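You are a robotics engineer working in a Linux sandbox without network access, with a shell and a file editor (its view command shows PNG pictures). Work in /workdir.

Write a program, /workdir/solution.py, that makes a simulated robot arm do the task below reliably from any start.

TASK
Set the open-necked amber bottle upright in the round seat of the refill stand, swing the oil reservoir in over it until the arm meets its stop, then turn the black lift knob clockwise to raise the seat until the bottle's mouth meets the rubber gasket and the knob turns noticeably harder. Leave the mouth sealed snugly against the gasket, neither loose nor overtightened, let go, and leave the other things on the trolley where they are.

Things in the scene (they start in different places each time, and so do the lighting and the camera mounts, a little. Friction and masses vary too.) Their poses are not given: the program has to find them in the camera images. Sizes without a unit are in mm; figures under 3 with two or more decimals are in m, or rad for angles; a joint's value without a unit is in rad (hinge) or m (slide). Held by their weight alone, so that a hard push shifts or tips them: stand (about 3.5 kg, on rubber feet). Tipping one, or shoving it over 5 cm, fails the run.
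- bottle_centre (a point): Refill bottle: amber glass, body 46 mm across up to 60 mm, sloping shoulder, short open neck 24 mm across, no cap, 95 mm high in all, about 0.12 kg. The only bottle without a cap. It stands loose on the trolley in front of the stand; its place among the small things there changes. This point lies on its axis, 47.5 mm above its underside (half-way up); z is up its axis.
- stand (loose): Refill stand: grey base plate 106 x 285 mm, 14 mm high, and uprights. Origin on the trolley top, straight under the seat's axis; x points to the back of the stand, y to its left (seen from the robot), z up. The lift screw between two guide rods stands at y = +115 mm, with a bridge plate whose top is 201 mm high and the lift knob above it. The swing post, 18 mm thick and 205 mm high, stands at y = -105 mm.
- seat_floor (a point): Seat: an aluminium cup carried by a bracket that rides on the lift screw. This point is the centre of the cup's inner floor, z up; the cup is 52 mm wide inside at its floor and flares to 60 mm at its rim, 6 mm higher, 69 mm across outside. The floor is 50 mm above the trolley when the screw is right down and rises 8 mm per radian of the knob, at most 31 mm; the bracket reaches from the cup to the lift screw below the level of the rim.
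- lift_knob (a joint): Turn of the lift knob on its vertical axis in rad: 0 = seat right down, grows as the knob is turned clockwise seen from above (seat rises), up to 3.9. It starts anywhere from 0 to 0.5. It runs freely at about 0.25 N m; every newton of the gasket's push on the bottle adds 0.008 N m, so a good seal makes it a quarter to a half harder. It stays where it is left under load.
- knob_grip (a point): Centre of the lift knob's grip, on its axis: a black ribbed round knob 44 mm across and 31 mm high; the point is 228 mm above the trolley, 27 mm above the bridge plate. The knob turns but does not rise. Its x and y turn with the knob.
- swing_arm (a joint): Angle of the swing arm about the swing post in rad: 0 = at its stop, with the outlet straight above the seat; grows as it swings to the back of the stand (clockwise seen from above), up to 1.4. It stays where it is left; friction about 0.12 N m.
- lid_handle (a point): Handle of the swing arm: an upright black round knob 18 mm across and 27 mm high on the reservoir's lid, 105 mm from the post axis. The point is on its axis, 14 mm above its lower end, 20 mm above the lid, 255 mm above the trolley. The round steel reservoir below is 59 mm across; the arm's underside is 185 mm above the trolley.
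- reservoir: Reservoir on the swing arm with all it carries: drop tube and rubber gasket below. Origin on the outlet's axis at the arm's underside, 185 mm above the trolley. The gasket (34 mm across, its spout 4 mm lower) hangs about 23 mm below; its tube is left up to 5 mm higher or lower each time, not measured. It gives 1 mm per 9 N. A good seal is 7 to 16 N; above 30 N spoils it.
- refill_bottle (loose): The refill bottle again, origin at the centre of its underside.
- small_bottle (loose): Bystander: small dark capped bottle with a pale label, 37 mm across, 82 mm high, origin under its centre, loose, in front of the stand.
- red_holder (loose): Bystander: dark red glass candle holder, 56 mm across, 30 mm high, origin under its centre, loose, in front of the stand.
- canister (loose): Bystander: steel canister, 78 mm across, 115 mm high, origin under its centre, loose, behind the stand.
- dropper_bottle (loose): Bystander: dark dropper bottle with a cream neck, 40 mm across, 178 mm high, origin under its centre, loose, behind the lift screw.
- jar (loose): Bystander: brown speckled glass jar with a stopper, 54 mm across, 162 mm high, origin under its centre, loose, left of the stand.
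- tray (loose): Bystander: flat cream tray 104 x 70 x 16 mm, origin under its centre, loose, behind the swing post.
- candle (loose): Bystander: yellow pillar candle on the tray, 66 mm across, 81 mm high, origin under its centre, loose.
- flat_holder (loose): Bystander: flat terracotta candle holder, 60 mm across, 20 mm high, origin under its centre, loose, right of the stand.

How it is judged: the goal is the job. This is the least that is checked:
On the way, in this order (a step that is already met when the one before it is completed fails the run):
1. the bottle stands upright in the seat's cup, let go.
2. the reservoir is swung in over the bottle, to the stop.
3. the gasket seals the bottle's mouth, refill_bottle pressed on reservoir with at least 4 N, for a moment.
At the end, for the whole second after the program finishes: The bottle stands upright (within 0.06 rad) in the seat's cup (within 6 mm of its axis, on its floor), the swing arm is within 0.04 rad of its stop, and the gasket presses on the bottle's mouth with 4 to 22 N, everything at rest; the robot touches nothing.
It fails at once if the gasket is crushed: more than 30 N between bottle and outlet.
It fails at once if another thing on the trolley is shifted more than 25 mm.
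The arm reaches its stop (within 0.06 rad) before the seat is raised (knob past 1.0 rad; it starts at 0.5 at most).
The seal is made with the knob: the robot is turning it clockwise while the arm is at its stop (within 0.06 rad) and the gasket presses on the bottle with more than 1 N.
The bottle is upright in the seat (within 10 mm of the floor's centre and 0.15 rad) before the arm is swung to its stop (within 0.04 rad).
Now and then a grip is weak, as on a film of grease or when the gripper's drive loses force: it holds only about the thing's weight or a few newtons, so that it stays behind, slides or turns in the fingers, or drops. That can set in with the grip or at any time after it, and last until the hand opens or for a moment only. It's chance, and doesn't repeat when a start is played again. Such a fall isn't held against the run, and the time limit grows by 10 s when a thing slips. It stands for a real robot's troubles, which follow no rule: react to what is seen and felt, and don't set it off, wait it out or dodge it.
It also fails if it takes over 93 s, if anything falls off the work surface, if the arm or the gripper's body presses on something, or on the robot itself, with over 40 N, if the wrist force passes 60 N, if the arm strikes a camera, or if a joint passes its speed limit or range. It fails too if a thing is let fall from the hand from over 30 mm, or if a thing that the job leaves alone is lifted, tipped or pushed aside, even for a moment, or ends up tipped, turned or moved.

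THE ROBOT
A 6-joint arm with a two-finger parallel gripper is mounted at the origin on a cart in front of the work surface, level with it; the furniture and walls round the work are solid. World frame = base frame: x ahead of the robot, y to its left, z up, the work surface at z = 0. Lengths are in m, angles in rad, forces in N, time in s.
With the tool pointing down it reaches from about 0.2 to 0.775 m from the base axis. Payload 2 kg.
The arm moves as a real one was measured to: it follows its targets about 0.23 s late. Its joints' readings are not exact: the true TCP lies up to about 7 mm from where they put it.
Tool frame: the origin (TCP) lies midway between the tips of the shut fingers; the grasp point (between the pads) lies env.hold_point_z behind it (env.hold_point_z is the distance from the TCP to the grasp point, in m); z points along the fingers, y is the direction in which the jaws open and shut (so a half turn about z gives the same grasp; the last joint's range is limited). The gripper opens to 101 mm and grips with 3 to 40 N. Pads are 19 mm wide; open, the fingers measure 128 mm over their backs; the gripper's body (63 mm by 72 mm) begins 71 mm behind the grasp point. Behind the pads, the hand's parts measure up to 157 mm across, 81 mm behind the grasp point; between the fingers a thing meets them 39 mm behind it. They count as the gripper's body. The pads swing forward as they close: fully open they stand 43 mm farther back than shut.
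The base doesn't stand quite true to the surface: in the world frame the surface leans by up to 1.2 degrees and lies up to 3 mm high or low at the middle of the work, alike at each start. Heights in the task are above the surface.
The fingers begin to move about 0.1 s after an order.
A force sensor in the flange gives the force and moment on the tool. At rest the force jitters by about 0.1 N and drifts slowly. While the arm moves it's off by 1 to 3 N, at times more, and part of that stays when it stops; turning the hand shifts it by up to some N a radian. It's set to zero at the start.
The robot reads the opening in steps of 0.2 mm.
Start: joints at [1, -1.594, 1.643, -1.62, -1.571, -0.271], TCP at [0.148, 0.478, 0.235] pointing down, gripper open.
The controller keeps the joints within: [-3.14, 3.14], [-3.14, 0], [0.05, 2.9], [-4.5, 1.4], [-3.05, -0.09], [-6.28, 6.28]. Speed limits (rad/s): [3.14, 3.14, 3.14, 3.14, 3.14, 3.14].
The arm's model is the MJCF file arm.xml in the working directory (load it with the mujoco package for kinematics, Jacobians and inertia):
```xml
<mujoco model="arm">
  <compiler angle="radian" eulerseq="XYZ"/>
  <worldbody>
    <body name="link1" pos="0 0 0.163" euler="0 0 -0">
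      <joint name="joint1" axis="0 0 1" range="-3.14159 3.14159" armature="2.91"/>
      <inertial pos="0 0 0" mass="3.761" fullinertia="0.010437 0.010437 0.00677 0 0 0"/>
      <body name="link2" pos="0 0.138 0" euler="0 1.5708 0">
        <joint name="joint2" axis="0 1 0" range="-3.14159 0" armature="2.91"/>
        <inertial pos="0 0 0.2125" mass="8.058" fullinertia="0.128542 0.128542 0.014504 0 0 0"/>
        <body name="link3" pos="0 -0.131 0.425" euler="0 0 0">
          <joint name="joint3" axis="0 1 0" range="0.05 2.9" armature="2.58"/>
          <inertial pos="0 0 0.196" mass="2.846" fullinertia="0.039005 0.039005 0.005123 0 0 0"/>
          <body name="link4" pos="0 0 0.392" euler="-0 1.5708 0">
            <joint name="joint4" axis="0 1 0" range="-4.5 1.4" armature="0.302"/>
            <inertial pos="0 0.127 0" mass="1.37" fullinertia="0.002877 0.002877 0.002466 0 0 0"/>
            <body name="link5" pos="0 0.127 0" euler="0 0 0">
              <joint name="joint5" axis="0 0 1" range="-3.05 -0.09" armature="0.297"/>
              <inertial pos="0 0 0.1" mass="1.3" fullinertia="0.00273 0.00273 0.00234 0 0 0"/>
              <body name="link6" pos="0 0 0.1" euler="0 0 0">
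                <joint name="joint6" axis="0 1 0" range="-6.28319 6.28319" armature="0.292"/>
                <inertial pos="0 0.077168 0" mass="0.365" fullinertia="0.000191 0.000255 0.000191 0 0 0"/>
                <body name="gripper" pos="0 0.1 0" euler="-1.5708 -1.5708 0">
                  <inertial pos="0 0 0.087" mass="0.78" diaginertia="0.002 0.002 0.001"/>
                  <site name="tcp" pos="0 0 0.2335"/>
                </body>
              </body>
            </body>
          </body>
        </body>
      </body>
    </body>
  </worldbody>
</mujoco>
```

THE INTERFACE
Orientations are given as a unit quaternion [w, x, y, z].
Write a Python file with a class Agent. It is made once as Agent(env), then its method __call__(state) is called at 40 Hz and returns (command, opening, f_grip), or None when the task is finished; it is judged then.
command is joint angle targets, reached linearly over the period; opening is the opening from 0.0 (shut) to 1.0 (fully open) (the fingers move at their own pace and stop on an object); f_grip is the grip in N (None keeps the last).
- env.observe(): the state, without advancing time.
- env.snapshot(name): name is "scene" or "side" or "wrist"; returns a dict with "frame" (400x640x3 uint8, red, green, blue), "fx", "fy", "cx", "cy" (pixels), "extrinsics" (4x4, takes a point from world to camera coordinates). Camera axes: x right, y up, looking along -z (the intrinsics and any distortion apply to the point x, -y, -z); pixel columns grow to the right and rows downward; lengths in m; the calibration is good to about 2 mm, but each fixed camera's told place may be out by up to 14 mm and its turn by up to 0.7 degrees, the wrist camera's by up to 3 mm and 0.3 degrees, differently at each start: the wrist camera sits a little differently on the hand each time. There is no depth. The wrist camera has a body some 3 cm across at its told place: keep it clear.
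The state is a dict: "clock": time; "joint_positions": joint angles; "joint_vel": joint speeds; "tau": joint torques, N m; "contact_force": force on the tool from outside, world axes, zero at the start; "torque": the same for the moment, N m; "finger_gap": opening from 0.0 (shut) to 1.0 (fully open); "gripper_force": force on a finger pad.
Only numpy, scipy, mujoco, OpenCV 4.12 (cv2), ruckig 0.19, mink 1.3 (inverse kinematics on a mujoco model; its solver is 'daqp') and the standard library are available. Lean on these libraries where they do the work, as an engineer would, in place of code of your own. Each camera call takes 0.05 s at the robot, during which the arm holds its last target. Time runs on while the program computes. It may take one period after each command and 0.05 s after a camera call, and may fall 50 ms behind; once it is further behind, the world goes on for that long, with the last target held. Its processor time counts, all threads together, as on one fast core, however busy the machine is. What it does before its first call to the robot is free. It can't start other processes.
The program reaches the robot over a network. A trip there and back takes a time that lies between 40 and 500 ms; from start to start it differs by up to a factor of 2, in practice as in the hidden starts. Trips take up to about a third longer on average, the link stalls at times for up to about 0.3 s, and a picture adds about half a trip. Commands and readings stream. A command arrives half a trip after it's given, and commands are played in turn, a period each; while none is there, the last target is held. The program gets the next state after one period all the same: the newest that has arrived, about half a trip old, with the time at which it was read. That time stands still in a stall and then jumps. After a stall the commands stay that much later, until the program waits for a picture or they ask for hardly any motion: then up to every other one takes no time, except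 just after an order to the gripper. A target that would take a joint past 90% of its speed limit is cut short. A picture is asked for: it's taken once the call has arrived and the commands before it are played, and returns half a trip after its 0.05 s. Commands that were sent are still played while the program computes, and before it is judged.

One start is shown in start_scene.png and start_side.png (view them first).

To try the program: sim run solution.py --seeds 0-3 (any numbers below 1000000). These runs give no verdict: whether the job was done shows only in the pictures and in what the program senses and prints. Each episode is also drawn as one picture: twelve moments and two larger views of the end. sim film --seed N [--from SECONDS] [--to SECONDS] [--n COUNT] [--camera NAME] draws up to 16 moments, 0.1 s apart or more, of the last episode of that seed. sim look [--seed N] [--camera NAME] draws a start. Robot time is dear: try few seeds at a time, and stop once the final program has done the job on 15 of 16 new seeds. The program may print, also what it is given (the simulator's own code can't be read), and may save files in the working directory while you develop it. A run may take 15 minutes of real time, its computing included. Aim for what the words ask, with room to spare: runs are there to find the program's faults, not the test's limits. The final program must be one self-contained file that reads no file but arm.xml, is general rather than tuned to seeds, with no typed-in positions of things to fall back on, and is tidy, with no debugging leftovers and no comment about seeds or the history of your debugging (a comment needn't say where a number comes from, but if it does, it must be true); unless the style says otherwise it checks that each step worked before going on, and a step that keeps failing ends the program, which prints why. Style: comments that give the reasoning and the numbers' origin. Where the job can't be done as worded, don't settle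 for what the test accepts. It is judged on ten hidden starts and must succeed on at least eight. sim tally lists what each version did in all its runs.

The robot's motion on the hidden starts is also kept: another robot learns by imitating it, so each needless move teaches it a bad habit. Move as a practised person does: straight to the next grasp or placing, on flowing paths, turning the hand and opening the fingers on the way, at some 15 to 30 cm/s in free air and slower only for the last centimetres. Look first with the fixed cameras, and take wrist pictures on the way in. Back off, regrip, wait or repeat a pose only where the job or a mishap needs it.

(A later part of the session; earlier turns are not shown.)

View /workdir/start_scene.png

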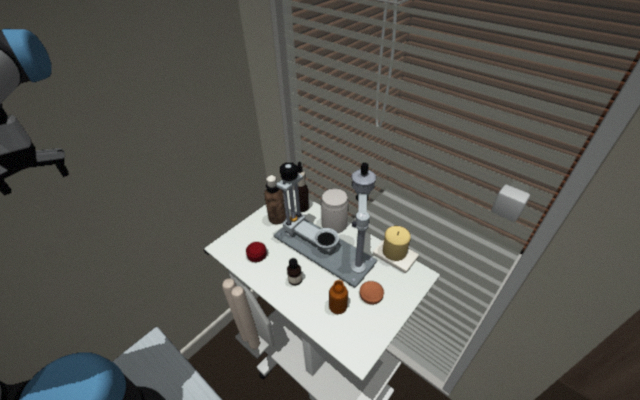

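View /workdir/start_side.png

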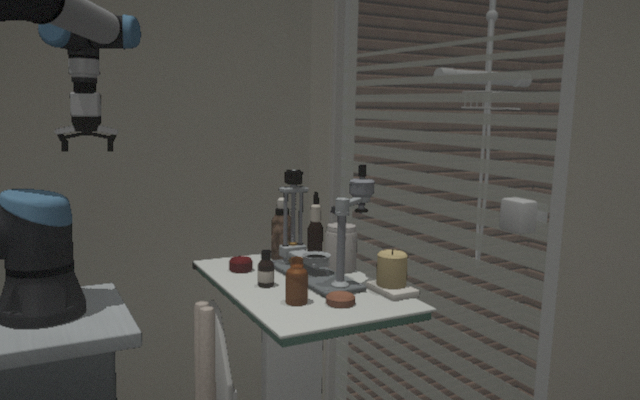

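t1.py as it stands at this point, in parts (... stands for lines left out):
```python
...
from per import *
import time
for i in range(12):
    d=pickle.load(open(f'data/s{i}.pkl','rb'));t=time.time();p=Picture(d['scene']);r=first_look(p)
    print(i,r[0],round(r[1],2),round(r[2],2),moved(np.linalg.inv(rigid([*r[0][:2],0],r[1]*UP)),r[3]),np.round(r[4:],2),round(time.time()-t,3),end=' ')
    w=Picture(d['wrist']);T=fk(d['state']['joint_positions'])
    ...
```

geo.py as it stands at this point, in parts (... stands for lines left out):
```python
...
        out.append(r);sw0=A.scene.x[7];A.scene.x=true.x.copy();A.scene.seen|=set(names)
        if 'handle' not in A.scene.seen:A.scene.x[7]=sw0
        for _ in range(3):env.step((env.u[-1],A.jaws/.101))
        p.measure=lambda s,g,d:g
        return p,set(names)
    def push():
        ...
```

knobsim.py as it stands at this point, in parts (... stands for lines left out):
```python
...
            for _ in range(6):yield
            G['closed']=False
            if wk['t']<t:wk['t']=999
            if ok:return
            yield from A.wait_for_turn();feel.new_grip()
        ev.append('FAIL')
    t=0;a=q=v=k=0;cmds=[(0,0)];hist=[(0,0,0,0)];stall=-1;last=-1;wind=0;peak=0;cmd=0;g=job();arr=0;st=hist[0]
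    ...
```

```bash
cd /workdir; cat > solution.py <<'E'
"""Seat the amber bottle in the refill stand, swing the reservoir in, and seal it with the lift knob.

The scene camera gives rough places. Wrist pictures, taken on the way, refine them to about a
millimetre. Touch ends each step: the landing in the cup, the swing arm's stop, the gasket's torque.
Lengths are in m, angles in rad.
"""
from collections import namedtuple

import cv2
import mink
import mujoco
import numpy as np
from ruckig import InputParameter, Ruckig, Trajectory
from scipy.integrate import trapezoid
from scipy.interpolate import BSpline
from scipy.ndimage import gaussian_filter1d
from scipy.optimize import least_squares

cv2.setNumThreads(1)

DT = 0.025
UP = np.array([0.0, 0.0, 1.0])
ATTEMPTS = 4

# Sizes from the task's description.
BOTTLE_HEIGHT, NECK_WIDTH = 0.095, 0.024
PLATE_HEIGHT, SEAT_LOW = 0.014, 0.050
SCREW_Y, POST_Y, ARM_LENGTH = 0.115, -0.105, 0.105
KNOB_TOP, KNOB_WIDTH = 0.2435, 0.044
HANDLE_Z, HANDLE_WIDTH = 0.255, 0.018
JAW_SPAN, PAD_HALF_WIDTH = 0.101, 0.0095

# Hand yaws in the stand's frame. At the first, close to the yaw at the start, the wrist camera sees
# the cup past the fingers. At the second the jaws clear the knob, the post and the parked reservoir.
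PICK_YAW, PLACE_YAW = np.radians(68), np.radians(95)
# TCP heights at which the pads cover 14 mm of the neck, 20 mm of the handle and 28 mm of the knob.
NECK_GRIP, HANDLE_GRIP, KNOB_GRIP = 0.079, 0.247, 0.209
CLEAR_Z = 0.3  # 30 mm over the handle, the highest thing on the trolley
SEAT_PLAY = 0.0045  # the 3 mm of room on the cup's floor, and the error of a sighting

KNOB_FORCE = 35.0
KNOB_TORQUE = 0.25  # stated, while it runs free
TORQUE_PER_NEWTON = 0.008
SEAL_SLOPE = 9 * 8 * TORQUE_PER_NEWTON  # N m/rad: the gasket takes 9 N/mm and the seat rises 8 mm/rad
SEAL_TORQUE = 10.5 * TORQUE_PER_NEWTON  # the arm runs on a little, to the middle of 7 to 16 N
FREE_TURN = 0.95  # the mouth starts at 149 mm at most, the gasket hangs at 157 mm at least: 1 rad
FEELING_RATE = 0.38  # rad/s: the 0.16 rad from touch to seal in the 0.4 s it takes to feel and stop

# Solids of revolution, as (radius, height) rings about a reference point, sized as they appear in
# the wrist pictures. "cup" is the dark mat on the seat's floor, "dot" the light centre of the knob.
# size_noise is the relative error of a distance judged from the apparent size.
Shape = namedtuple("Shape", "rings tone size_noise")
SHAPES = {
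    "bottle": Shape(((0.0222, -0.046), (0.0223, 0.0125), (0.012, 0.029), (0.0115, 0.047)), "amber", 0.025),
    "cup": Shape(((0.0242, 0.0), (0.0242, 0.0)), "dark", 0.008),
    "knob": Shape(((0.022, -0.031), (0.022, -0.002)), "dark", 0.04),
    "dot": Shape(((0.007, 0.0), (0.007, 0.0)), "light", 0.018),
    "handle": Shape(((0.0087, -0.012), (0.0087, 0.0105)), "dark", 0.04),
}
RAY_NOISE = 0.002  # rad, just under a pixel of the wrist camera
LONGEST_EXPOSURE = 0.035  # s, measured from the wrist camera's motion blur
LINEAR_LIGHT = (255 * np.linspace(0, 1, 256) ** 2.2).astype(np.float32)
STILL = np.zeros((4, 4))


class Failure(Exception):
    """A step that cannot be done; it ends the program."""


def moved(pose, points):
    return points @ pose[:3, :3].T + pose[:3, 3]


def rigid(shift, turn):
    pose = np.eye(4)
    pose[:3, :3], pose[:3, 3] = cv2.Rodrigues(np.asarray(turn, float))[0], shift
    return pose


def on_arc(swing, z, radius=ARM_LENGTH):
    """A point on the reservoir's axis, in the stand's frame."""
    return np.array([radius * np.sin(swing), POST_Y + radius * np.cos(swing), z])


def setback(gap):
    """How far the fingertips stand behind the TCP. The pads swing on links: one of 55 mm that
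    starts 3.3 degrees off the axis gives the stated 43 mm at the full opening."""
    link, start = 0.055, 0.0576
    return link * (np.sqrt(1 - start ** 2) - np.sqrt(1 - (start + gap / 2 / link) ** 2))


def timing(length, speed, accel, start=0.0, end=0.0):
    """Distances along a path, one per period, with limited speed, acceleration and jerk."""
    plan, profile = InputParameter(1), Trajectory(1)
    reachable = min(speed, np.sqrt(accel * length / 2))
    plan.current_velocity, plan.target_velocity = [min(start, reachable)], [min(end, reachable)]
    plan.target_position = [length]
    plan.max_velocity, plan.max_acceleration, plan.max_jerk = [speed], [accel], [accel * 10]
    Ruckig(1).calculate(plan, profile)
    steps = max(1, int(np.ceil(profile.duration / DT)))
    return [profile.at_time(profile.duration * i / steps)[0][0] for i in range(1, steps + 1)]


class Picture:
    """A camera frame with its geometry, and the measurements made in it."""

    def __init__(self, shot, motion=STILL):
        """`motion` is the rate, per second back in time, at which points move in the camera's frame."""
        self.focal = np.array([shot["fx"], -shot["fy"]])
        self.centre = np.array([shot["cx"], shot["cy"]])
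        self.told = np.array(shot["extrinsics"])
        self.view, self.motion = self.told, motion
        self.hidden = np.zeros(shot["frame"].shape[:2], np.uint8)
        # Searching uses ratios, which the lighting hardly changes. Amber alone has its green well
        # clear of both red and blue, which tells it from the red, yellow and terracotta things.
        red, green, blue = cv2.split(shot["frame"].astype(np.float32))
        glow = np.log(np.maximum(red, green) + 12)
        self.search = {"dark": -glow, "light": glow,
                       "amber": 4 * np.clip(np.minimum(green - blue, red - green) / (red + 20), 0, 0.3)}
        # Grey edges are placed in linear light, where blur spreads them evenly to both sides. The
        # bottle's are placed by saturation, which is alike on its lit shoulder and its dark wall.
        grey = cv2.cvtColor(cv2.LUT(shot["frame"], LINEAR_LIGHT), cv2.COLOR_RGB2GRAY)
        self.edge = {"dark": -grey, "light": grey, "amber": 100 * (red - blue) / (red + 60)}

    def pixel(self, points):
        local = moved(self.view, points)
        return self.centre + self.focal * local[..., :2] / -local[..., 2:]

    def depth(self, point):
        return -moved(self.view, point)[2]

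    def point(self, pixel, depth):
        return moved(np.linalg.inv(self.view), np.append((pixel - self.centre) / self.focal, -1) * depth)

    def at_height(self, pixel, z):
        eye, ahead = self.point(pixel, 0), self.point(pixel, 1)
        return eye + (ahead - eye) * (z - eye[2]) / (ahead[2] - eye[2])

    def hulls(self, shape, point):
        """The outline of each section of an upright shape."""
        angles = np.linspace(0, 2 * np.pi, 48, endpoint=False)
        circle = np.column_stack([np.cos(angles), np.sin(angles), 0 * angles])
        rings = [self.pixel(point + r * circle + h * UP).astype(np.float32) for r, h in shape.rings]
        return [cv2.convexHull(np.vstack(pair))[:, 0] for pair in zip(rings, rings[1:])]

    def outline(self, shape, point):
        """Points along a shape's silhouette, with their outward normals."""
        hulls = self.hulls(shape, point)
        pixels, normals = [], []
        for hull in hulls:
            loop = np.vstack([hull, hull[:1]])
            arc = np.append(0, np.cumsum(np.linalg.norm(np.diff(loop, axis=0), axis=1)))
            at = np.linspace(0, arc[-1], int(np.clip(arc[-1] / 2, 24, 100)), endpoint=False)
            p = np.column_stack([np.interp(at, arc, c) for c in loop.T])
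            n = (np.roll(p, -1, 0) - np.roll(p, 1, 0))[:, ::-1] * [1, -1]
            n /= np.linalg.norm(n, axis=1, keepdims=True)
            outer = [all(cv2.pointPolygonTest(h, tuple(x), False) < 0 for h in hulls) for x in p + 0.7 * n]
            pixels.append(p[outer])
            normals.append(n[outer])
        return np.vstack(pixels), np.vstack(normals)

    def peaks(self, shape, point, reach, count):
        """The places, within `reach` pixels of a point, where the inside of a shape's silhouette
        stands out most from its surround, as (contrast, pixel)."""
        at = self.pixel(point)
        hulls = [h - at for h in self.hulls(shape, point)]
        extent = np.abs(np.vstack(hulls)).max()
        band = int(np.clip(0.2 * extent, 3, 7))
        half, reach = int(extent) + band + 2, int(reach)
        inside = np.zeros((2 * half + 1,) * 2, np.uint8)
        for h in hulls:
            cv2.fillConvexPoly(inside, np.round((h + half) * 16).astype(np.int32), 1, shift=4)
        ring = cv2.dilate(inside, cv2.getStructuringElement(cv2.MORPH_ELLIPSE, (2 * band + 1,) * 2)) - inside
        kernel = (inside / inside.sum() - ring / ring.sum()).astype(np.float32)
        at = np.round(at)
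        patch = cv2.getRectSubPix(self.search[shape.tone], (2 * (reach + half) + 1,) * 2, tuple(at))
        score, found = cv2.matchTemplate(patch, kernel, cv2.TM_CCORR), []
        for _ in range(count):
            _, contrast, _, best = cv2.minMaxLoc(score)
            found.append((contrast, at - reach + best))
            cv2.circle(score, best, 8, -9, -1)
        return found

    def edges(self, tone, pixels, normals, reach, smear=0.0):
        """The offset along each outward normal of the steepest fall of a tone, and whether it
        counts. `smear` is how many pixels motion may have spread each edge over."""
        smear = np.broadcast_to(smear, len(pixels))[:, None]
        limit = np.ceil(reach + smear.max() / 2 + 1)
        steps = np.arange(-limit, limit + 0.01, 0.5)
        along, profile = normals[:, ::-1] * [1, -1], 0
        for side in (-1, 0, 1):
            grid = ((pixels + side * along)[:, None] + steps[:, None] * normals[:, None]).astype(np.float32)
            profile += cv2.remap(self.edge[tone], grid, None, cv2.INTER_LINEAR, borderMode=cv2.BORDER_REPLICATE) / 3
        profile = gaussian_filter1d(profile, 0.1 + smear.max() / 4, mode="nearest")
        fall, steps = profile[:, :-4] - profile[:, 4:], steps[2:-2]
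        best = np.where(np.abs(steps) <= reach, fall, -np.inf).argmax(1)[:, None]
        # The edge is the centroid of the unbroken run of steep samples around the steepest.
        steep = (fall > 0.35 * np.take_along_axis(fall, best, 1)) & (np.abs(steps - steps[best]) <= 2 + smear)
        run = np.cumsum(~steep, 1)
        weight = fall * (steep & (run == np.take_along_axis(run, best, 1))) + 1e-9
        u, v = np.round(pixels).astype(int).T
        rows, columns = self.hidden.shape
        seen = (u > 3) & (u < columns - 4) & (v > 3) & (v < rows - 4)
        seen[seen] = self.hidden[v[seen], u[seen]] == 0
        return weight @ steps / weight.sum(1), seen & (weight.sum(1) > 12)

    def measure(self, shape, guess, doubt):
        """Find a shape within `doubt` metres of a guess and fit its silhouette. Returns its
        reference point, at the distance that its apparent size gives, or None if it is not clear."""
        depth, at = self.depth(guess), self.pixel(guess)
        if depth < 0.08 or not (0 < at[0] < self.hidden.shape[1] and 0 < at[1] < self.hidden.shape[0]):
            return None
        drift = self.view[:3, :3].T @ moved(self.motion @ self.view, guess)
        smear = self.pixel(guess + drift * LONGEST_EXPOSURE) - at
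        contrast, at = self.peaks(shape, guess, doubt * self.focal[0] / depth + 2, 1)[0]
        if contrast < 0.25:
            return None
        for reach in (4, 3):
            pixels, normals = self.outline(shape, self.point(at, depth))
            offset, good = self.edges(shape.tone, pixels, normals, reach, np.abs(normals @ smear))
            if good.mean() < 0.6:
                return None
            # Shift and scale of the silhouette, reweighted so that stray edges drop out.
            design, weight = np.column_stack([normals, np.sum(normals * (pixels - at), 1)]), good * 1.0
            for scale in (2, 1, 0.6, 0.6):
                fit = np.linalg.lstsq(design * weight[:, None], offset * weight, rcond=None)[0]
                miss = (offset - design @ fit) / (1.2 + np.linalg.norm(smear) / 15)
                weight = good / np.sqrt(1 + (miss / scale) ** 4)
            at, depth = at + fit[:2], depth / (1 + np.clip(fit[2], -0.15, 0.15))
        if np.mean(good & (np.abs(miss) < 1)) < 0.6 or abs(depth / self.depth(guess) - 1) > 0.15:
            return None
        return self.point(at, depth)

    def bottle_near(self, guess, doubt):
        """The centre of an upright bottle at the height of the guess, or None."""
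        seen = self.measure(SHAPES["bottle"], guess, doubt)
        return None if seen is None else self.at_height(self.pixel(seen), guess[2])

    def fingertip(self, tool, side, gap):
        """The front inner corner of a pad, as (point, pixel), from its inner edge and its tip."""
        corner = moved(tool, np.array([PAD_HALF_WIDTH, side * gap / 2, -setback(gap)]))
        at = self.pixel(corner)
        for reach in (10, 3):
            for start, end, normal in (([-0.003, 0, 0], [-0.012, 0, 0], [-side, 0.0]),
                                       ([0, side * 0.0055, 0], [0, side * 0.0095, 0], [0.0, -1])):
                line = self.pixel(corner + np.linspace(start, end, 9) @ tool[:3, :3].T) - self.pixel(corner) + at
                offset, good = self.edges("dark", line, np.tile(normal, (9, 1)), reach)
                if reach == 3 and (good.sum() < 7 or np.ptp(offset[good]) > 1.2):
                    return None
                at = at + np.median(offset) * np.array(normal)
        return corner, at

    def hide_hand(self, tool, gap):
        """Blank out the hand, which is as black as the things looked for. Its corners, in the
        tool's frame, were traced from wrist pictures."""
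        y, z = gap / 2, -setback(gap)
        tip = [(0.0095, y, z), (0.0095, y + 0.012, z), (-0.0095, y, z), (0.0095, y + 0.021, z - 0.027), (-0.0095, y, z - 0.02)]
        link = [(0.012, y + 0.025, z - 0.032), (0.012, y + 0.021, z - 0.055), (-0.0095, y, z - 0.02),
                (0, 0.006, -0.08), (0.012, 0.035, -0.115)]
        palm = [(0.013, 0.028, -0.092), (0.013, 0, -0.092), (0.013, 0.04, -0.12), (0.013, 0, -0.12)]
        for part in (tip, link, palm):
            for side in (-1, 1):
                corners = self.pixel(moved(tool, np.array(part) * [1, side, 1]))
                cv2.fillConvexPoly(self.hidden, cv2.convexHull(corners.astype(np.int32)), 1)
        self.hidden = cv2.dilate(self.hidden, np.ones((7, 7), np.uint8))
        for channel in self.search.values():
            channel[self.hidden > 0] = channel[:200:4, ::4].mean()


def first_look(picture):
    """The seat, the stand's yaw, the swing angle and the bottle, roughly, from the scene camera.
    Many things are dark, so the stand is the cup, knob and handle that fit its geometry together."""
    middle = picture.at_height(picture.centre, SEAT_LOW)

    def candidates(name, z, count):
        found = picture.peaks(SHAPES[name], np.append(middle[:2], z), 180, count)
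        return [(contrast, picture.at_height(pixel, z)) for contrast, pixel in found]

    stands = []
    knobs, handles = candidates("knob", KNOB_TOP, 10), candidates("handle", HANDLE_Z, 30)
    for cup_contrast, cup in candidates("cup", SEAT_LOW, 10):
        for knob_contrast, knob in knobs:
            left = (knob - cup)[:2]
            misfit, yaw = np.linalg.norm(left) - SCREW_Y, np.arctan2(-left[0], left[1])
            if abs(misfit) > 0.025 or abs(yaw) > 0.8:
                continue
            to_stand = np.linalg.inv(rigid([*cup[:2], 0], yaw * UP))
            for handle_contrast, handle in handles:
                x, y, _ = moved(to_stand, handle) - [0, POST_Y, 0]
                swing, stretch = np.arctan2(x, y), np.hypot(x, y) - ARM_LENGTH
                if 0.2 < swing < 1.7 and abs(stretch) < 0.03:
                    score = cup_contrast + knob_contrast + handle_contrast - (misfit ** 2 + stretch ** 2) / 0.025 ** 2
                    stands.append((score, cup, yaw, swing, to_stand))
    if stands:
        _, cup, yaw, swing, to_stand = max(stands, key=lambda stand: stand[0])
        for contrast, bottle in candidates("bottle", BOTTLE_HEIGHT / 2, 5):
            if contrast > 0.2 and moved(to_stand, bottle)[0] < -0.065:  # in front of the base plate
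                return cup, yaw, swing, bottle
    return None


Sight = namedtuple("Sight", "what point view motion measured noise")


class Scene:
    """Least-squares estimate of the stand, the bottle and the wrist camera's errors, from all wrist
    pictures so far. It lives in the frame that the joint readings imply, so the slowly varying
    error of those readings drops out of every reach."""

    ORIGIN, LEAN, YAW, RISE, SWING = slice(0, 3), slice(3, 5), 5, 6, 7
    BOTTLE = slice(8, 10)  # from the origin, as the scene camera's error is common to both
    CAMERA = slice(10, 16)  # shift and turn on the hand
    LAG = 16  # from the middle of the exposure to the pose that is told

    def __init__(self, cup, yaw, swing, bottle, mount):
        self.mount = mount
        self.prior = np.r_[cup[:2], 0, 0, 0, yaw, 0.002, swing, (bottle - cup)[:2], np.zeros(6), 0.005]
        # About half of each tolerance in the task's description; wide where the scene camera's guess is all there is.
        self.spread = np.r_[0.03, 0.03, 0.005, 0.012, 0.012, 0.1, 0.0012, 0.3, 0.02, 0.02, [0.002] * 3, [0.003] * 3, 0.008]
        self.x = self.prior.copy()
        self.bottle_level = 0.0  # the height of what the bottle stands on
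        self.sights, self.seen = [], set()

    def stand(self, x=None):
        x = self.x if x is None else x
        return rigid(x[self.ORIGIN], [*x[self.LEAN], 0]) @ rigid(np.zeros(3), x[self.YAW] * UP)

    def points(self, x=None):
        x = self.x if x is None else x
        stand = self.stand(x)
        normal = stand[:3, 2]
        foot = x[self.ORIGIN] + np.append(x[self.BOTTLE], -normal[:2] @ x[self.BOTTLE] / normal[2])
        return {"cup": moved(stand, (SEAT_LOW + x[self.RISE]) * UP),
                "dot": moved(stand, np.array([0, SCREW_Y, KNOB_TOP])),
                "handle": moved(stand, on_arc(x[self.SWING], HANDLE_Z)),
                "bottle": foot + normal * (self.bottle_level + BOTTLE_HEIGHT / 2)}

    def correction(self, x):
        return rigid(x[self.CAMERA][:3], x[self.CAMERA][3:])

    def forget(self, name):
        """Drop the sightings of a thing that has moved, but keep what they told about the stand."""
        if name in self.seen:
            self.prior[:self.RISE] = self.x[:self.RISE]
            self.spread[:self.RISE] = 0.003, 0.003, 0.002, 0.006, 0.006, 0.015
        self.sights = [s for s in self.sights if s.what != name]
        self.seen.discard(name)

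    def expect_bottle(self, point, level):
        self.forget("bottle")
        self.x[self.BOTTLE] = self.prior[self.BOTTLE] = (point - self.x[self.ORIGIN])[:2]
        self.bottle_level = level

    def expect_handle(self, swing):
        self.forget("handle")
        self.x[self.SWING] = self.prior[self.SWING] = swing

    def solve(self):
        _, _, views, motions, measured, noise = zip(*self.sights)
        views, motions, measured, noise = map(np.array, (views, motions, measured, noise))

        def misfit(x):
            points = self.points(x)
            world = np.array([[*points.get(s.what, s.point), 1] for s in self.sights])
            local = moved(self.correction(x), np.einsum("nij,nj->ni", views + x[self.LAG] * motions, world)[:, :3])
            errors = (np.column_stack([local[:, :2] / -local[:, 2:], np.log(-local[:, 2])]) - measured) / noise
            # Large errors count only linearly, so that one bad sighting cannot drag the rest along.
            return np.append(errors / (1 + (errors / 2) ** 2) ** 0.25, (x - self.prior) / self.spread)

        self.x = least_squares(misfit, self.x, x_scale=self.spread, method="lm", ftol=1e-3).x

    def add(self, shot, gap, names, motion=STILL):
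        """Take in a wrist picture. Returns it, and the names of the things found in it."""
        picture = Picture(shot, motion)
        tool = np.linalg.inv(self.mount @ picture.told)

        def aim(lag):
            picture.view = self.correction(self.x) @ (np.eye(4) + lag * motion) @ picture.told

        def note(what, point, drift, pixel, size_noise):
            measured = np.append((pixel - picture.centre) / picture.focal, np.log(picture.depth(point)))
            self.sights.append(Sight(what, point, picture.told, drift @ picture.told, measured, (RAY_NOISE, RAY_NOISE, size_noise)))

        # The fingertips, whose place on the hand is known, show how the camera sits on it.
        aim(0)
        for side in (-1, 1):
            tip = picture.fingertip(tool, side, gap)
            if tip is not None:
                note("fingertip", tip[0], STILL, tip[1], np.inf)
        picture.hide_hand(tool, gap)
        aim(self.x[self.LAG])
        found, points = set(), self.points()
        for name in names:
            point = picture.measure(SHAPES[name], points[name], 0.012 if name in self.seen else 0.035)
            if point is not None:
                note(name, point, motion, picture.pixel(point), SHAPES[name].size_noise)
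                found.add(name)
        self.seen |= found
        if self.sights:
            self.solve()
        aim(self.x[self.LAG])
        return picture, found


class Arm:
    """Kinematics. A hand pose is (x, y, z, yaw, tilt about x, tilt about y): the yaw is that of
    the camera's side of the hand, and with no tilt the fingers point straight down."""

    def __init__(self, q):
        model = mujoco.MjModel.from_xml_path("arm.xml")
        self.target, self.actual = mink.Configuration(model, q), mink.Configuration(model, q)
        self.task = mink.FrameTask("tcp", "site", position_cost=1.0, orientation_cost=1.0)

    def tool(self, q):
        self.actual.update(q)
        return self.actual.get_transform_frame_to_world("tcp", "site").as_matrix()

    def joints(self, pose):
        c, s = np.cos(pose[3]), np.sin(pose[3])
        goal = rigid(pose[:3], [pose[4], pose[5], 0])
        goal[:3, :3] = goal[:3, :3] @ [[c, s, 0], [s, -c, 0], [0, 0, -1]]
        self.task.set_target(mink.SE3.from_matrix(goal))
        for _ in range(2):
            step = mink.solve_ik(self.target, [self.task], 1.0, "daqp", damping=1e-8, limits=[])
            self.target.integrate_inplace(step, 1.0)
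        return self.target.q


class Touch:
    """The force on the fingers. Its sideways part is taken from the sensor's moments, which are far
    quieter than its forces. Their offset turns with the hand, and is learnt while that is empty."""

    LEVER = 0.225  # flange to pads

    def __init__(self, yaw):
        self.zero = np.exp(1j * yaw)
        self.gram, self.cross = 0.05, 0j
        self.samples = []

    def add(self, state, yaw, empty):
        turn, moment = np.exp(1j * yaw) - self.zero, complex(*state["torque"][:2])
        if empty:
            self.gram += abs(turn) ** 2
            self.cross += moment * turn.conjugate()
        moment -= turn * self.cross / self.gram
        self.samples.append([-moment.imag / self.LEVER, moment.real / self.LEVER, state["contact_force"][2]])

    def mean(self, count):
        return np.mean(self.samples[-count:], axis=0)


class KnobFeel:
    """Reads the knob's torque against its turn: level while it runs free, a ramp once the gasket is
    met, a fall when the fingers slip. The torque is the last joint's, less what accelerates that
    joint; the flange sensor's reading can drift by more than a whole seal as the hand turns."""

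    INERTIA = 0.21  # kg m^2, measured while the empty hand turns
    WINDOW = 7  # samples in a reading

    def __init__(self):
        self.advance = 0.0  # the turn made with a sound grip
        self.trace = []  # (advance, torque)
        self.free = self.highest = 0.0  # the torque while running free, now and at most
        self.rise = 0.0  # what the gasket adds to it
        self.contact = None  # the advance at which the gasket was met
        self.new_grip()

    def new_grip(self):
        self.samples, self.rises = [], [self.rise]
        self.turn, self.torque, self.weak_count, self.slipping = 0.0, 0.0, 0, False

    def add(self, state, turn):
        self.samples.append((state["clock"], turn, state["tau"][5], state["joint_vel"][5]))
        clock, turn, tau, rate = np.transpose(self.samples[-self.WINDOW:])
        # No reading while the pads are taking up the load, nor across a gap in the stream.
        if len(clock) < self.WINDOW or turn[0] < 0.01 or np.diff(clock).max() > 0.07:
            return
        step, self.turn = turn.mean() - self.turn, turn.mean()
        self.torque = (trapezoid(tau, clock) - self.INERTIA * (rate[-1] - rate[0])) / (clock[-1] - clock[0])
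        if self.torque < max(0.7 * KNOB_TORQUE, 0.8 * self.highest) or state["gripper_force"] < KNOB_FORCE / 3:
            self.rise = max(self.rises[-self.WINDOW - 1:])  # the knob stays as tight as it was
            self.weak_count += 1
            self.slipping = self.weak_count > 8
            return
        self.weak_count = 0
        self.advance += step
        self.trace.append((self.advance, self.torque))
        behind = [torque for advance, torque in self.trace if 0.12 < self.advance - advance < 0.5]
        if self.contact is None and len(behind) > 4:
            # A level below an earlier one, or below the stated one, hints at a dragging grip.
            level = np.median(behind)
            self.highest = max(self.highest, level)
            self.free = max(level, self.highest - 0.02, KNOB_TORQUE)
        self.rise = max(self.torque - self.free, 0.0) if self.free and self.advance > 0.35 else 0.0
        self.rises.append(self.rise)
        if self.contact is not None:
            if self.advance - self.contact > 0.45 or max(self.rises[-2 * self.WINDOW:]) < 0.02:
                self.contact = None  # from touch to seal is 0.16 rad: that was a step or a jolt, not the ramp
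        elif self.rise > 0.035:
            self.contact = self.advance - self.rise / SEAL_SLOPE
        elif self.turn > 3.2:  # from the lowest seat to the highest gasket is only 2.75 rad
            self.slipping = True
            if self.highest < KNOB_TORQUE:  # it dragged all along, so the free level is still unknown
                self.advance, self.trace, self.free, self.highest = 0.0, [], 0.0, 0.0


class Agent:
    """The job is a generator that sets the hand's target and yields once per period."""

    def __init__(self, env):
        self.env = env
        self.state = env.observe()
        self.arm = Arm(self.state["joint_positions"])
        self.tool = self.arm.tool(self.state["joint_positions"])
        self.yaw = np.arctan2(self.tool[1, 0], self.tool[0, 0])
        self.touch = Touch(self.yaw)
        self.fresh = True  # whether the state is new; it repeats while the link stalls
        self.pose, self.speed = np.r_[self.tool[:3, 3], self.yaw, 0, 0], 0.0
        self.jaws, self.grip = JAW_SPAN, 12.0
        self.scene = None
        self.job = self.work()

    def __call__(self, state):
        self.fresh = state["clock"] > self.state["clock"] or not self.touch.samples
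        self.state = state
        if self.fresh:
            self.tool = self.arm.tool(state["joint_positions"])
            self.yaw += (np.arctan2(self.tool[1, 0], self.tool[0, 0]) - self.yaw + np.pi) % (2 * np.pi) - np.pi
            self.touch.add(state, self.yaw, empty=self.jaws > 0 and abs(self.gap - self.jaws) < 0.002)
        try:
            next(self.job)
        except StopIteration:
            return None
        return self.arm.joints(self.pose), self.jaws / JAW_SPAN, self.grip

    def work(self):
        try:
            self.survey()
            yield from self.load_bottle()
            yield from self.swing_in()
            yield from self.seal()
        except Failure as why:
            print("Stopped:", why)

    # Senses

    @property
    def gap(self):
        return self.state["finger_gap"] * JAW_SPAN

    def local(self, point):
        """A point in the stand's frame."""
        return moved(np.linalg.inv(self.scene.stand()), point[:3])

    def survey(self):
        wrist = self.env.snapshot("wrist")
        for _ in range(ATTEMPTS):
            rough = first_look(Picture(self.env.snapshot("scene")))
            if rough:
                self.scene = Scene(*rough, mount=np.linalg.inv(wrist["extrinsics"] @ self.tool))
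                self.scene.add(wrist, self.gap, ())
                return
        raise Failure("the scene camera does not show the stand and the bottle")

    def look(self, *names):
        """Take a wrist picture, moving or not, and update the scene with the things named."""
        shot = self.env.snapshot("wrist")
        after = self.env.observe()
        # The picture falls between the two readings, nearer the later one.
        q, rate = after["joint_positions"], (self.state["joint_vel"] + 2 * after["joint_vel"]) / 3
        now, earlier = (self.arm.tool(joints) @ self.scene.mount for joints in (q, q - 0.01 * rate))
        motion = (np.linalg.inv(earlier) @ now - np.eye(4)) / 0.01
        return self.scene.add(shot, after["finger_gap"] * JAW_SPAN, names, motion)

    def look_for(self, needed, *others):
        """As look, with a second try at rest if need be. True if the first thing named is found."""
        if needed in self.look(needed, *others)[1]:
            return True
        yield from self.arrive(0.002)
        return needed in self.look(needed, *others)[1]

    # Motions

    def over_stand(self, point, yaw):
        """The hand pose at a point and yaw of the stand's frame, square to the trolley."""
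        x = self.scene.x
        return np.r_[moved(self.scene.stand(), np.asarray(point, float)), x[Scene.YAW] + yaw, x[Scene.LEAN]]

    def raised(self, z):
        """The present target, lifted to at least this height over the trolley."""
        return self.pose + np.r_[self.scene.stand()[:3, 2] * max(z - self.local(self.pose)[2], 0), 0, 0, 0]

    def glide(self, *poses, speed=0.25, end=0.0, unless=lambda: False):
        """Move to the last pose on a smooth curve that rounds off the others, and arrive at the
        speed `end`. Returns False if `unless` cuts the move short."""
        control = np.array([self.pose, *poses])
        degree = min(len(control) - 1, 2)
        knots = np.r_[[0] * degree, np.linspace(0, 1, len(control) - degree + 1), [1] * degree]
        curve, u = BSpline(knots, control, degree), np.linspace(0, 1, 300)
        # A radian of yaw counts as 0.11 m of path, which keeps the wrist under its speed limit.
        arc = np.append(0, np.cumsum(np.linalg.norm(np.diff(curve(u), axis=0) * [1, 1, 1, 0.11, 0.2, 0.2], axis=1)))
        start, self.speed = self.speed, 0.0
        for s in timing(max(arc[-1], 1e-4), speed, 0.8, start, end):
            if unless():
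                return False
            self.pose = curve(np.interp(s, arc, u))
            yield
        self.speed = end
        return True

    def arrive(self, within):
        """Let the arm, which runs behind its target, catch up."""
        self.speed = 0.0
        for _ in range(60):
            if np.linalg.norm(self.tool[:3, 3] - self.pose[:3]) + 0.11 * abs(self.yaw - self.pose[3]) < within:
                return
            yield

    def close_on(self, width, force):
        """Close the fingers; True if they come to hold something of about that width. A grip that
        feels limp is taken afresh."""
        for attempt in range(ATTEMPTS):
            if attempt:
                print("The grip is limp; gripping again.")
                yield from self.open_to(width + 0.012)
            self.jaws, self.grip = 0.0, force
            gaps = [self.gap]
            for _ in range(80):
                yield
                if self.fresh:
                    gaps.append(self.gap)
                if self.gap < max(gaps) - 0.002 and np.ptp(gaps[-3:]) < 0.0005:
                    break
            if abs(self.gap - width) > 0.005:
                return False
            if self.state["gripper_force"] > force / 3:
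                return True
        return False

    def open_to(self, width):
        """Open the fingers, and wait until they are clear of what they held."""
        free = min(self.gap + 0.005, width - 0.001)
        self.jaws = width
        for _ in range(80):
            if self.gap > free:
                return
            yield
        raise Failure("the fingers do not open")

    def give_way(self, force):
        """One period's shift with a sideways force. 8 N at the top of the stand would rock it, and
        a millimetre of misalignment makes some 5 N; much more gain would hunt, given the arm's lag."""
        return 0.0003 * DT * np.clip(force, -10, 10) * self.fresh

    # The bottle

    def load_bottle(self):
        # On the way in, a picture from beside the lift knob shows the knob and the cup.
        x, y, _ = self.local(self.scene.points()["bottle"])
        self.jaws = 0.052
        yield from self.glide(self.over_stand([x + 0.018, 0.075 + max(y, 0) / 2.5, 0.285], PICK_YAW), speed=0.3, end=0.12)
        self.look("cup", "bottle", "dot")
        for _ in range(ATTEMPTS):
            if (yield from self.pick_bottle()) and (yield from self.seat_bottle()) and (yield from self.check_seat()):
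                return
            print("The bottle is not in the seat; looking for it.")
            if (yield from self.find_bottle()) and (yield from self.check_seat()):
                return
        raise Failure("the bottle cannot be brought into the seat")

    def pick_bottle(self):
        """Take the bottle by the neck: it then hangs upright, and the fingers stay above the rest."""
        def above(z):
            x, y, _ = self.local(self.scene.points()["bottle"])
            return self.over_stand([x, y, self.scene.bottle_level + z], PICK_YAW if x < -0.07 else PLACE_YAW)

        height = self.local(self.pose)[2] - self.scene.bottle_level
        yield from self.glide(above(max(0.135, height - 0.05)), above(0.135), end=0.08)
        if not (yield from self.look_for("bottle", "cup")):
            return False
        yield from self.glide(above(0.115), above(NECK_GRIP), speed=0.15)
        yield from self.arrive(0.005)
        return (yield from self.close_on(NECK_WIDTH, 12))

    def seat_bottle(self):
        """Carry the bottle into the cup and let go. False if it is lost on the way."""
        def lost():
            return self.gap < NECK_WIDTH - 0.006

        def landed():
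            return self.touch.mean(2)[2] - hanging > 3

        def over_seat(z):
            return self.over_stand([0, 0, z], PLACE_YAW)

        x, y, _ = self.local(self.pose)
        high = NECK_GRIP + 0.095  # the bottle's underside passes over the small bottle, 82 mm high
        if x < -0.07:
            # Along the front of the stand first, to keep the fingers off the guide rods.
            path = (self.raised(high), self.over_stand([x + 0.01, 0.5 * y, high], PICK_YAW),
                    self.over_stand([-0.07, 0.18 * y, high], PICK_YAW + 0.1))
            if not (yield from self.glide(*path, end=0.12, unless=lost)):
                return False
            if not (yield from self.look_for("cup")) and "cup" not in self.scene.seen:
                raise Failure("the seat's cup is not to be seen")
            path = (over_seat(high - 0.005),)
        else:
            path = (self.raised(high), over_seat(high))
        floor = self.local(self.scene.points()["cup"])[2] + NECK_GRIP
        if not (yield from self.glide(*path, over_seat(floor + 0.035), over_seat(floor + 0.02), end=0.07, unless=lost)):
            return False
        hanging = self.touch.mean(20)[2]
        yield from self.glide(over_seat(floor + 0.001), speed=0.07, unless=lambda: lost() or landed())
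        for _ in range(80):
            if lost() or landed() or self.local(self.tool[:3, 3])[2] < floor - 0.005:
                break
            if self.tool[2, 3] - self.pose[2] < 0.0025:  # barely ahead of the arm, for a soft landing
                self.pose[2] -= 0.01 * DT
            yield
        self.pose[2] = self.tool[2, 3]
        yield from self.open_to(0.044)
        return True

    def check_seat(self):
        """Rise and head for the handle; one picture on the way shows it and the seated bottle."""
        yield from self.glide(self.raised(0.24), self.raised(CLEAR_Z), self.behind_handle(), end=0.1)
        for _ in range(2):
            picture, _ = self.look("dot", "handle")
            seated = self.scene.points()["cup"] + self.scene.stand()[:3, 2] * BOTTLE_HEIGHT / 2
            seen = picture.bottle_near(seated, 0.01)
            if seen is not None and np.linalg.norm(seen - seated) < SEAT_PLAY:
                print(f"The bottle stands in the seat, {1000 * np.linalg.norm(seen - seated):.1f} mm off its axis.")
                return True
            yield from self.arrive(0.002)
        return False

    def find_bottle(self):
        """After a slip or a miss, look down from where the hand is, then over each half of the
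        stand's front. True if the bottle has come to stand properly in the seat."""
        yield from self.open_to(0.052)
        for view in (self.raised(0.21), *(self.over_stand([-0.09, y, CLEAR_Z], PICK_YAW) for y in (-0.08, 0.1))):
            yield from self.glide(self.raised(self.local(view)[2]), view)
            yield from self.arrive(0.01)
            place = self.standing_bottle(self.look()[0])
            if place is None:
                continue
            x, y, _ = place
            if x > 0.03 or (x > -0.085 and abs(y) > 0.05):
                raise Failure("the bottle has come to stand too near the stand's uprights to be gripped")
            if np.hypot(*(place - self.local(self.pose))[:2]) > 0.04:
                yield from self.glide(self.raised(CLEAR_Z))
            return np.hypot(x, y) < SEAT_PLAY - 0.001
        raise Failure("the bottle is not standing anywhere in sight; it may have fallen over")

    def standing_bottle(self, picture):
        """Search a picture for the bottle, upright in the cup, on the base plate or on the trolley.
        Tells the scene and returns its place in the stand's frame, or None."""
        middle = picture.at_height(picture.centre, BOTTLE_HEIGHT)
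        for _, pixel in picture.peaks(SHAPES["bottle"], middle, 300, 3):
            for level in (self.local(self.scene.points()["cup"])[2], PLATE_HEIGHT, 0.0):
                z = self.scene.x[Scene.ORIGIN][2] + level + BOTTLE_HEIGHT / 2
                seen = picture.bottle_near(picture.at_height(pixel, z), 0.025)
                if seen is None:
                    continue
                x, y, _ = place = self.local(seen)
                in_cup, on_plate = np.hypot(x, y) < 0.02, abs(x) < 0.053 and abs(y) < 0.14
                if in_cup if level > PLATE_HEIGHT else not in_cup and (on_plate or level == 0):
                    self.scene.expect_bottle(seen, level)
                    return place
        return None

    # The swing arm

    def behind_handle(self):
        """A pose short of the handle, from which the wrist camera sees it ahead of the fingers."""
        swing = self.scene.x[Scene.SWING]
        return self.over_stand(on_arc(swing, CLEAR_Z) + [-0.025, 0.005, 0], np.pi / 2 - swing)

    def hand_swing(self):
        x, y, _ = self.local(self.tool[:3, 3])
        return np.arctan2(x, y - POST_Y)

    def swing_in(self):
        def at(z):
            # The jaws close along the handle's path, so they push it rather than drag it by friction.
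            swing = self.scene.x[Scene.SWING]
            return self.over_stand(on_arc(swing, z), np.pi / 2 - swing)

        for _ in range(ATTEMPTS):
            if "handle" not in self.scene.seen:
                yield from self.glide(self.raised(CLEAR_Z), self.raised(CLEAR_Z), self.behind_handle())
                if not (yield from self.look_for("handle", "dot")):
                    continue
            yield from self.glide(at(CLEAR_Z), at(0.28), at(HANDLE_GRIP), speed=0.2)
            yield from self.arrive(0.005)
            stopped = (yield from self.close_on(HANDLE_WIDTH, 6)) and (yield from self.push_to_stop())
            self.pose[:3] = self.tool[:3, 3]
            yield from self.open_to(0.066 if stopped else 0.044)
            if stopped:
                return
            print("The swing arm's stop was not felt; taking the handle again.")
            self.scene.expect_handle(self.hand_swing())
        raise Failure("the swing arm cannot be brought to its stop")

    def push_to_stop(self):
        """Lead the handle along its arc. True if the stop is felt where it belongs."""
        start = self.scene.x[Scene.SWING]
        plan = iter(timing(max(start, 0.001), 1.3, 4))
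        swing, radius = start, ARM_LENGTH
        for _ in range(240):
            reached = self.hand_swing()
            force = (self.touch.mean(2) @ self.scene.stand()[:3, :3])[:2]
            push = force @ [np.cos(reached), -np.sin(reached)]
            if abs(self.gap - HANDLE_WIDTH) > 0.004 or reached < -0.06 or push > 12:
                break
            # The arm's friction takes 1.1 N at the handle; the stop is where it takes much more.
            if reached < 0.04 and push > 3:
                print(f"The swing arm meets its stop, {reached:+.3f} rad from where it was expected.")
                return True
            before, travelled = swing, next(plan, None)
            if travelled is not None:
                swing = start - travelled
            elif reached - swing < 0.015:  # creep on, at most 1.6 mm ahead of the arm
                swing -= 0.06 * DT
            radius += self.give_way(force @ [np.sin(reached), np.cos(reached)])
            # The servo's two lags, measured at 0.115 and 0.065 s, draw a circle in by half the sum
            # of their squares times the turning rate squared.
            widening = 1 + 0.009 * ((swing - before) / DT) ** 2
            self.pose = self.over_stand(on_arc(swing, HANDLE_GRIP, radius * widening), np.pi / 2 - swing)
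            yield
        return False

    # The knob

    def seal(self):
        def at(y, z):
            return self.over_stand([0, y, z], np.pi / 2)

        yield from self.glide(self.raised(CLEAR_Z), at(SCREW_Y / 2, CLEAR_Z), at(SCREW_Y - 0.02, 0.28), end=0.1)
        if not (yield from self.look_for("dot")) and "dot" not in self.scene.seen:
            raise Failure("the lift knob is not to be seen")
        yield from self.glide(at(SCREW_Y, 0.27), at(SCREW_Y, 0.245), at(SCREW_Y, KNOB_GRIP), speed=0.15)
        yield from self.arrive(0.004)
        feel, first_grip = KnobFeel(), self.pose.copy()
        for attempt in range(ATTEMPTS):
            if not (yield from self.close_on(KNOB_WIDTH, KNOB_FORCE)):
                raise Failure("the fingers get no hold on the lift knob")
            if (yield from self.turn_knob(feel, FREE_TURN if attempt == 0 else 0.0)):
                print(f"Sealed with about {feel.rise / TORQUE_PER_NEWTON:.0f} N after {feel.advance:.2f} rad; "
                      f"the knob ran free at {feel.free:.3f} N m.")
                yield from self.open_to(0.062)
                yield from self.glide(self.raised(0.265), speed=0.2)
                return
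            print("The knob slips in the fingers; gripping again.")
            yield from self.open_to(0.056)
            if first_grip[3] - self.pose[3] > 3:  # the wrist's range would not last for another full try
                yield from self.glide(first_grip, speed=0.2)
            yield from self.arrive(0.001)
            feel.new_grip()
        raise Failure("the lift knob keeps slipping in the fingers")

    def turn_knob(self, feel, clear):
        """Turn clockwise until the seal is snug (True) or the knob slips in the fingers (False).
        The first `clear` radians are sure to be free and are turned briskly."""
        start, turn, rate = self.pose[3], 0.0, 0.0
        for _ in range(round(20 / DT)):
            if self.fresh:
                feel.add(self.state, start - self.yaw)
            if feel.torque > 3 * KNOB_TORQUE:
                raise Failure("the lift knob is jammed")
            if feel.contact is not None and feel.rise > 0.8 * SEAL_TORQUE and turn - feel.turn < 0.03:
                return True
            if feel.slipping:
                break
            # The target never runs further ahead of the last reading than the turn still needed for
            # a good seal, so neither the arm's lag nor a stalled link can overtighten it.
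            needed = (SEAL_TORQUE - (feel.rise if feel.rise > 0.012 else 0)) / SEAL_SLOPE
            room = max(clear + 0.12, feel.turn + needed, turn) - turn
            brisk = np.sqrt(FEELING_RATE ** 2 + 6 * max(clear - 0.1 - turn, 0))
            rate = min(rate + 5 * DT, 1.4, brisk, np.sqrt(10 * room), room / DT)
            turn += rate * DT
            self.pose[3] = start - turn
            self.pose[:2] += self.give_way(self.touch.mean(3)[:2])
            yield
        return False
E
sed -i 's/,S.UP)\[0\]/)[0]/' v.py geo.py
sed -i 's/p.measure=lambda s,g,d:g/p.bottle_near=lambda g,d:g/' geo.py; python geo.py | grep -v '^The'
sed -i 's/yield from A.wait_for_turn();/yield from [0]*12;/; s/^            if ok:return/            ev.append(ok)\n            if ok:return/' knobsim.py; python knobsim.py
cat > t6.py <<'E'
from v import *
import glob,inspect
src=inspect.getsource(S.first_look).replace("    if stands:","    global ST,BC;ST=stands;BC=candidates('bottle',.0475,5)\n    if stands:");exec(src,S.__dict__)
fr=[pickle.load(open(f'data/s{i}.pkl','rb'))['scene'] for i in range(12)]+[load(k)['shots'][1] for k in '53562 40537 03640 64063 12106'.split()]
for f in fr:
    cup,yaw,sw,b=S.first_look(S.Picture(f));top=max(s[0] for s in S.ST)
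    o=[s[0] for s in S.ST if np.linalg.norm(s[1]-cup)>.02 or abs(s[2]-yaw)>.15];h=[s[0] for s in S.ST if abs(s[3]-sw)>.25]
    print(round(top,2),'other stand',round(max(o+[0]),2),'other swing',round(max(h+[0]),2),'bottle',[round(c,2) for c,p in S.BC if c==S.BC[0][0] or np.linalg.norm(p-b)>.04][:2],np.allclose(S.BC[0][1],b))
E
python t6.py
```

```text
Sealed with about 0 N after 0.00 rad; the knob ran free at 0.000 N m.
-0.16 0.95 [{'cup': 1.0, 'bottle': 0.0, 'dot': 1.0}, {'bottle': 1.0, 'cup': 0.0}, {'cup': 1.0}, {'dot': 1.0, 'handle': 1.0, 'seated': 1.0}, {'dot': 1.0}] {'res': 16, 'gasket': 29, 'handle': 27} 1.8
Sealed with about 0 N after 0.00 rad; the knob ran free at 0.000 N m.
-0.16 1.15 [{'cup': 1.0, 'bottle': 0.0, 'dot': 1.0}, {'bottle': 1.0, 'cup': 0.0}, {'cup': 1.0}, {'dot': 1.0, 'handle': 1.0, 'seated': 1.0}, {'dot': 1.0}] {'handle': 26} 1.8
Sealed with about 0 N after 0.00 rad; the knob ran free at 0.000 N m.
-0.16 1.35 [{'cup': 1.0, 'bottle': 0.1, 'dot': 1.0}, {'bottle': 1.0, 'cup': 0.0}, {'cup': 1.0}, {'dot': 0.8, 'handle': 1.0, 'seated': 1.0}, {'dot': 1.0}] {'handle': 28} 1.8
Sealed with about 0 N after 0.00 rad; the knob ran free at 0.000 N m.
-0.02 0.95 [{'cup': 1.0, 'bottle': 1.0, 'dot': 1.0}, {'bottle': 1.0, 'cup': 1.0}, {'cup': 1.0}, {'dot': 1.0, 'handle': 1.0, 'seated': 1.0}, {'dot': 1.0}] {'res': 16, 'gasket': 29, 'handle': 26} 1.8
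Sealed with about 0 N after 0.00 rad; the knob ran free at 0.000 N m.
-0.02 1.15 [{'cup': 1.0, 'bottle': 0.7, 'dot': 1.0}, {'bottle': 1.0, 'cup': 1.0}, {'cup': 1.0}, {'dot': 1.0, 'handle': 1.0, 'seated': 1.0}, {'dot': 1.0}] {'handle': 27} 1.8
Sealed with about 0 N after 0.00 rad; the knob ran free at 0.000 N m.
-0.02 1.35 [{'cup': 1.0, 'bottle': 0.7, 'dot': 1.0}, {'bottle': 1.0, 'cup': 1.0}, {'cup': 1.0}, {'dot': 0.8, 'handle': 1.0, 'seated': 1.0}, {'dot': 1.0}] {'handle': 28} 1.7
Sealed with about 0 N after 0.00 rad; the knob ran free at 0.000 N m.
0.025 0.95 [{'cup': 1.0, 'bottle': 0.9, 'dot': 1.0}, {'bottle': 1.0, 'cup': 1.0}, {'cup': 1.0}, {'dot': 1.0, 'handle': 1.0, 'seated': 1.0}, {'dot': 1.0}] {'res': 16, 'gasket': 29, 'handle': 25} 1.8
Sealed with about 0 N after 0.00 rad; the knob ran free at 0.000 N m.
0.025 1.15 [{'cup': 1.0, 'bottle': 1.0, 'dot': 1.0}, {'bottle': 1.0, 'cup': 1.0}, {'cup': 1.0}, {'dot': 1.0, 'handle': 1.0, 'seated': 1.0}, {'dot': 1.0}] {'handle': 27} 1.8
Sealed with about 0 N after 0.00 rad; the knob ran free at 0.000 N m.
0.025 1.35 [{'cup': 1.0, 'bottle': 1.0, 'dot': 1.0}, {'bottle': 1.0, 'cup': 1.0}, {'cup': 1.0}, {'dot': 0.6, 'handle': 1.0, 'seated': 1.0}, {'dot': 1.0}] {'handle': 28} 1.7
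Sealed with about 0 N after 0.00 rad; the knob ran free at 0.000 N m.
0.125 0.95 [{'cup': 0.9, 'bottle': 1.0, 'dot': 1.0}, {'bottle': 1.0, 'cup': 1.0}, {'cup': 1.0}, {'dot': 1.0, 'handle': 1.0, 'seated': 1.0}, {'dot': 1.0}] {'bridge': 15, 'res': 16, 'gasket': 29, 'handle': 26} 1.8
Sealed with about 0 N after 0.00 rad; the knob ran free at 0.000 N m.
0.125 1.15 [{'cup': 0.9, 'bottle': 1.0, 'dot': 1.0}, {'bottle': 1.0, 'cup': 1.0}, {'cup': 1.0}, {'dot': 1.0, 'handle': 1.0, 'seated': 1.0}, {'dot': 1.0}] {'bridge': 15, 'handle': 27} 1.8
Sealed with about 0 N after 0.00 rad; the knob ran free at 0.000 N m.
0.125 1.35 [{'cup': 0.9, 'bottle': 1.0, 'dot': 1.0}, {'bottle': 1.0, 'cup': 1.0}, {'cup': 1.0}, {'dot': 0.6, 'handle': 1.0, 'seated': 1.0}, {'dot': 1.0}] {'bridge': 15, 'handle': 28} 1.7
Sealed with about 0 N after 0.00 rad; the knob ran free at 0.000 N m.
0.16 0.95 [{'cup': 0.7, 'bottle': 1.0, 'dot': 1.0}, {'bottle': 1.0, 'cup': 1.0}, {'cup': 1.0}, {'dot': 1.0, 'handle': 1.0, 'seated': 1.0}, {'dot': 1.0}] {'bridge': 25, 'res': 16, 'gasket': 29, 'handle': 28} 1.8
Sealed with about 0 N after 0.00 rad; the knob ran free at 0.000 N m.
0.16 1.15 [{'cup': 0.8, 'bottle': 1.0, 'dot': 1.0}, {'bottle': 1.0, 'cup': 1.0}, {'cup': 1.0}, {'dot': 1.0, 'handle': 1.0, 'seated': 1.0}, {'dot': 1.0}] {'bridge': 25, 'handle': 26} 1.8
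Sealed with about 0 N after 0.00 rad; the knob ran free at 0.000 N m.
0.16 1.35 [{'cup': 0.6, 'bottle': 1.0, 'dot': 1.0}, {'bottle': 1.0, 'cup': 1.0}, {'cup': 1.0}, {'dot': 1.0, 'handle': 1.0, 'seated': 1.0}, {'dot': 1.0}] {'bridge': 24, 'handle': 25} 1.8
0 [ 9.1 10.2 10.9 11.9 13.  13.7 14.1] time 5.8 regrips 0.0
1 [ 0.  10.  10.9 11.8 12.9 14.1 21.3] time 7.5 regrips 0.7
(0, 12.02500000000048, [False, True], {'t': 999, 'd': np.float64(99.0), 'cap': 0.24398315266452525}, 2.0285575276661376, 0.30608529345590685)
(0, 10.42500000000023, [False, True], {'t': 999, 'd': np.float64(99.0), 'cap': 0.2426838774974742}, 2.411080141025617, 0.31884186449407403)
(np.float64(21.32740545319237), 7.7749999999998565, [False, True], {'t': 999, 'd': np.float64(0.12332348919894599), 'cap': 0.04076235501347604}, 2.179978460013209, 0.2745848995464691)
(0, 11.400000000000382, [False, True], {'t': 999, 'd': np.float64(99.0), 'cap': 0.2407519658191791}, 2.2529692195298487, 0.3191378209120722)
2.36 other stand 1.3 other swing 1.16 bottle [0.59, 0.3] True
3.24 other stand 1.68 other swing 1.68 bottle [0.76, 0.38] True
3.22 other stand 0 other swing 0 bottle [0.91, 0.36] True
2.99 other stand 1.77 other swing 1.45 bottle [0.85, 0.37] True
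2.44 other stand 0 other swing 0 bottle [0.51, 0.34] True
3.05 other stand 0 other swing 0 bottle [0.86, 0.38] True
2.57 other stand 0.45 other swing 0 bottle [0.54, 0.29] True
2.13 other stand 1.41 other swing 1.41 bottle [0.59, 0.33] True
2.08 other stand 0 other swing 0 bottle [0.49, 0.3] True
3.22 other stand 1.81 other swing 0.52 bottle [0.78, 0.35] True
2.32 other stand 0.38 other swing 0.38 bottle [0.51, 0.31] True
3.29 other stand 1.05 other swing 1.05 bottle [0.86, 0.32] True
2.96 other stand 0 other swing 0 bottle [0.93, 0.38] True
3.01 other stand 1.93 other swing 1.93 bottle [0.88, 0.36] True
1.78 other stand 0.85 other swing 0.85 bottle [0.47, 0.29] True
2.97 other stand 0 other swing 0 bottle [0.94, 0.37] True
2.92 other stand 0 other swing 0 bottle [0.81, 0.37] True
```

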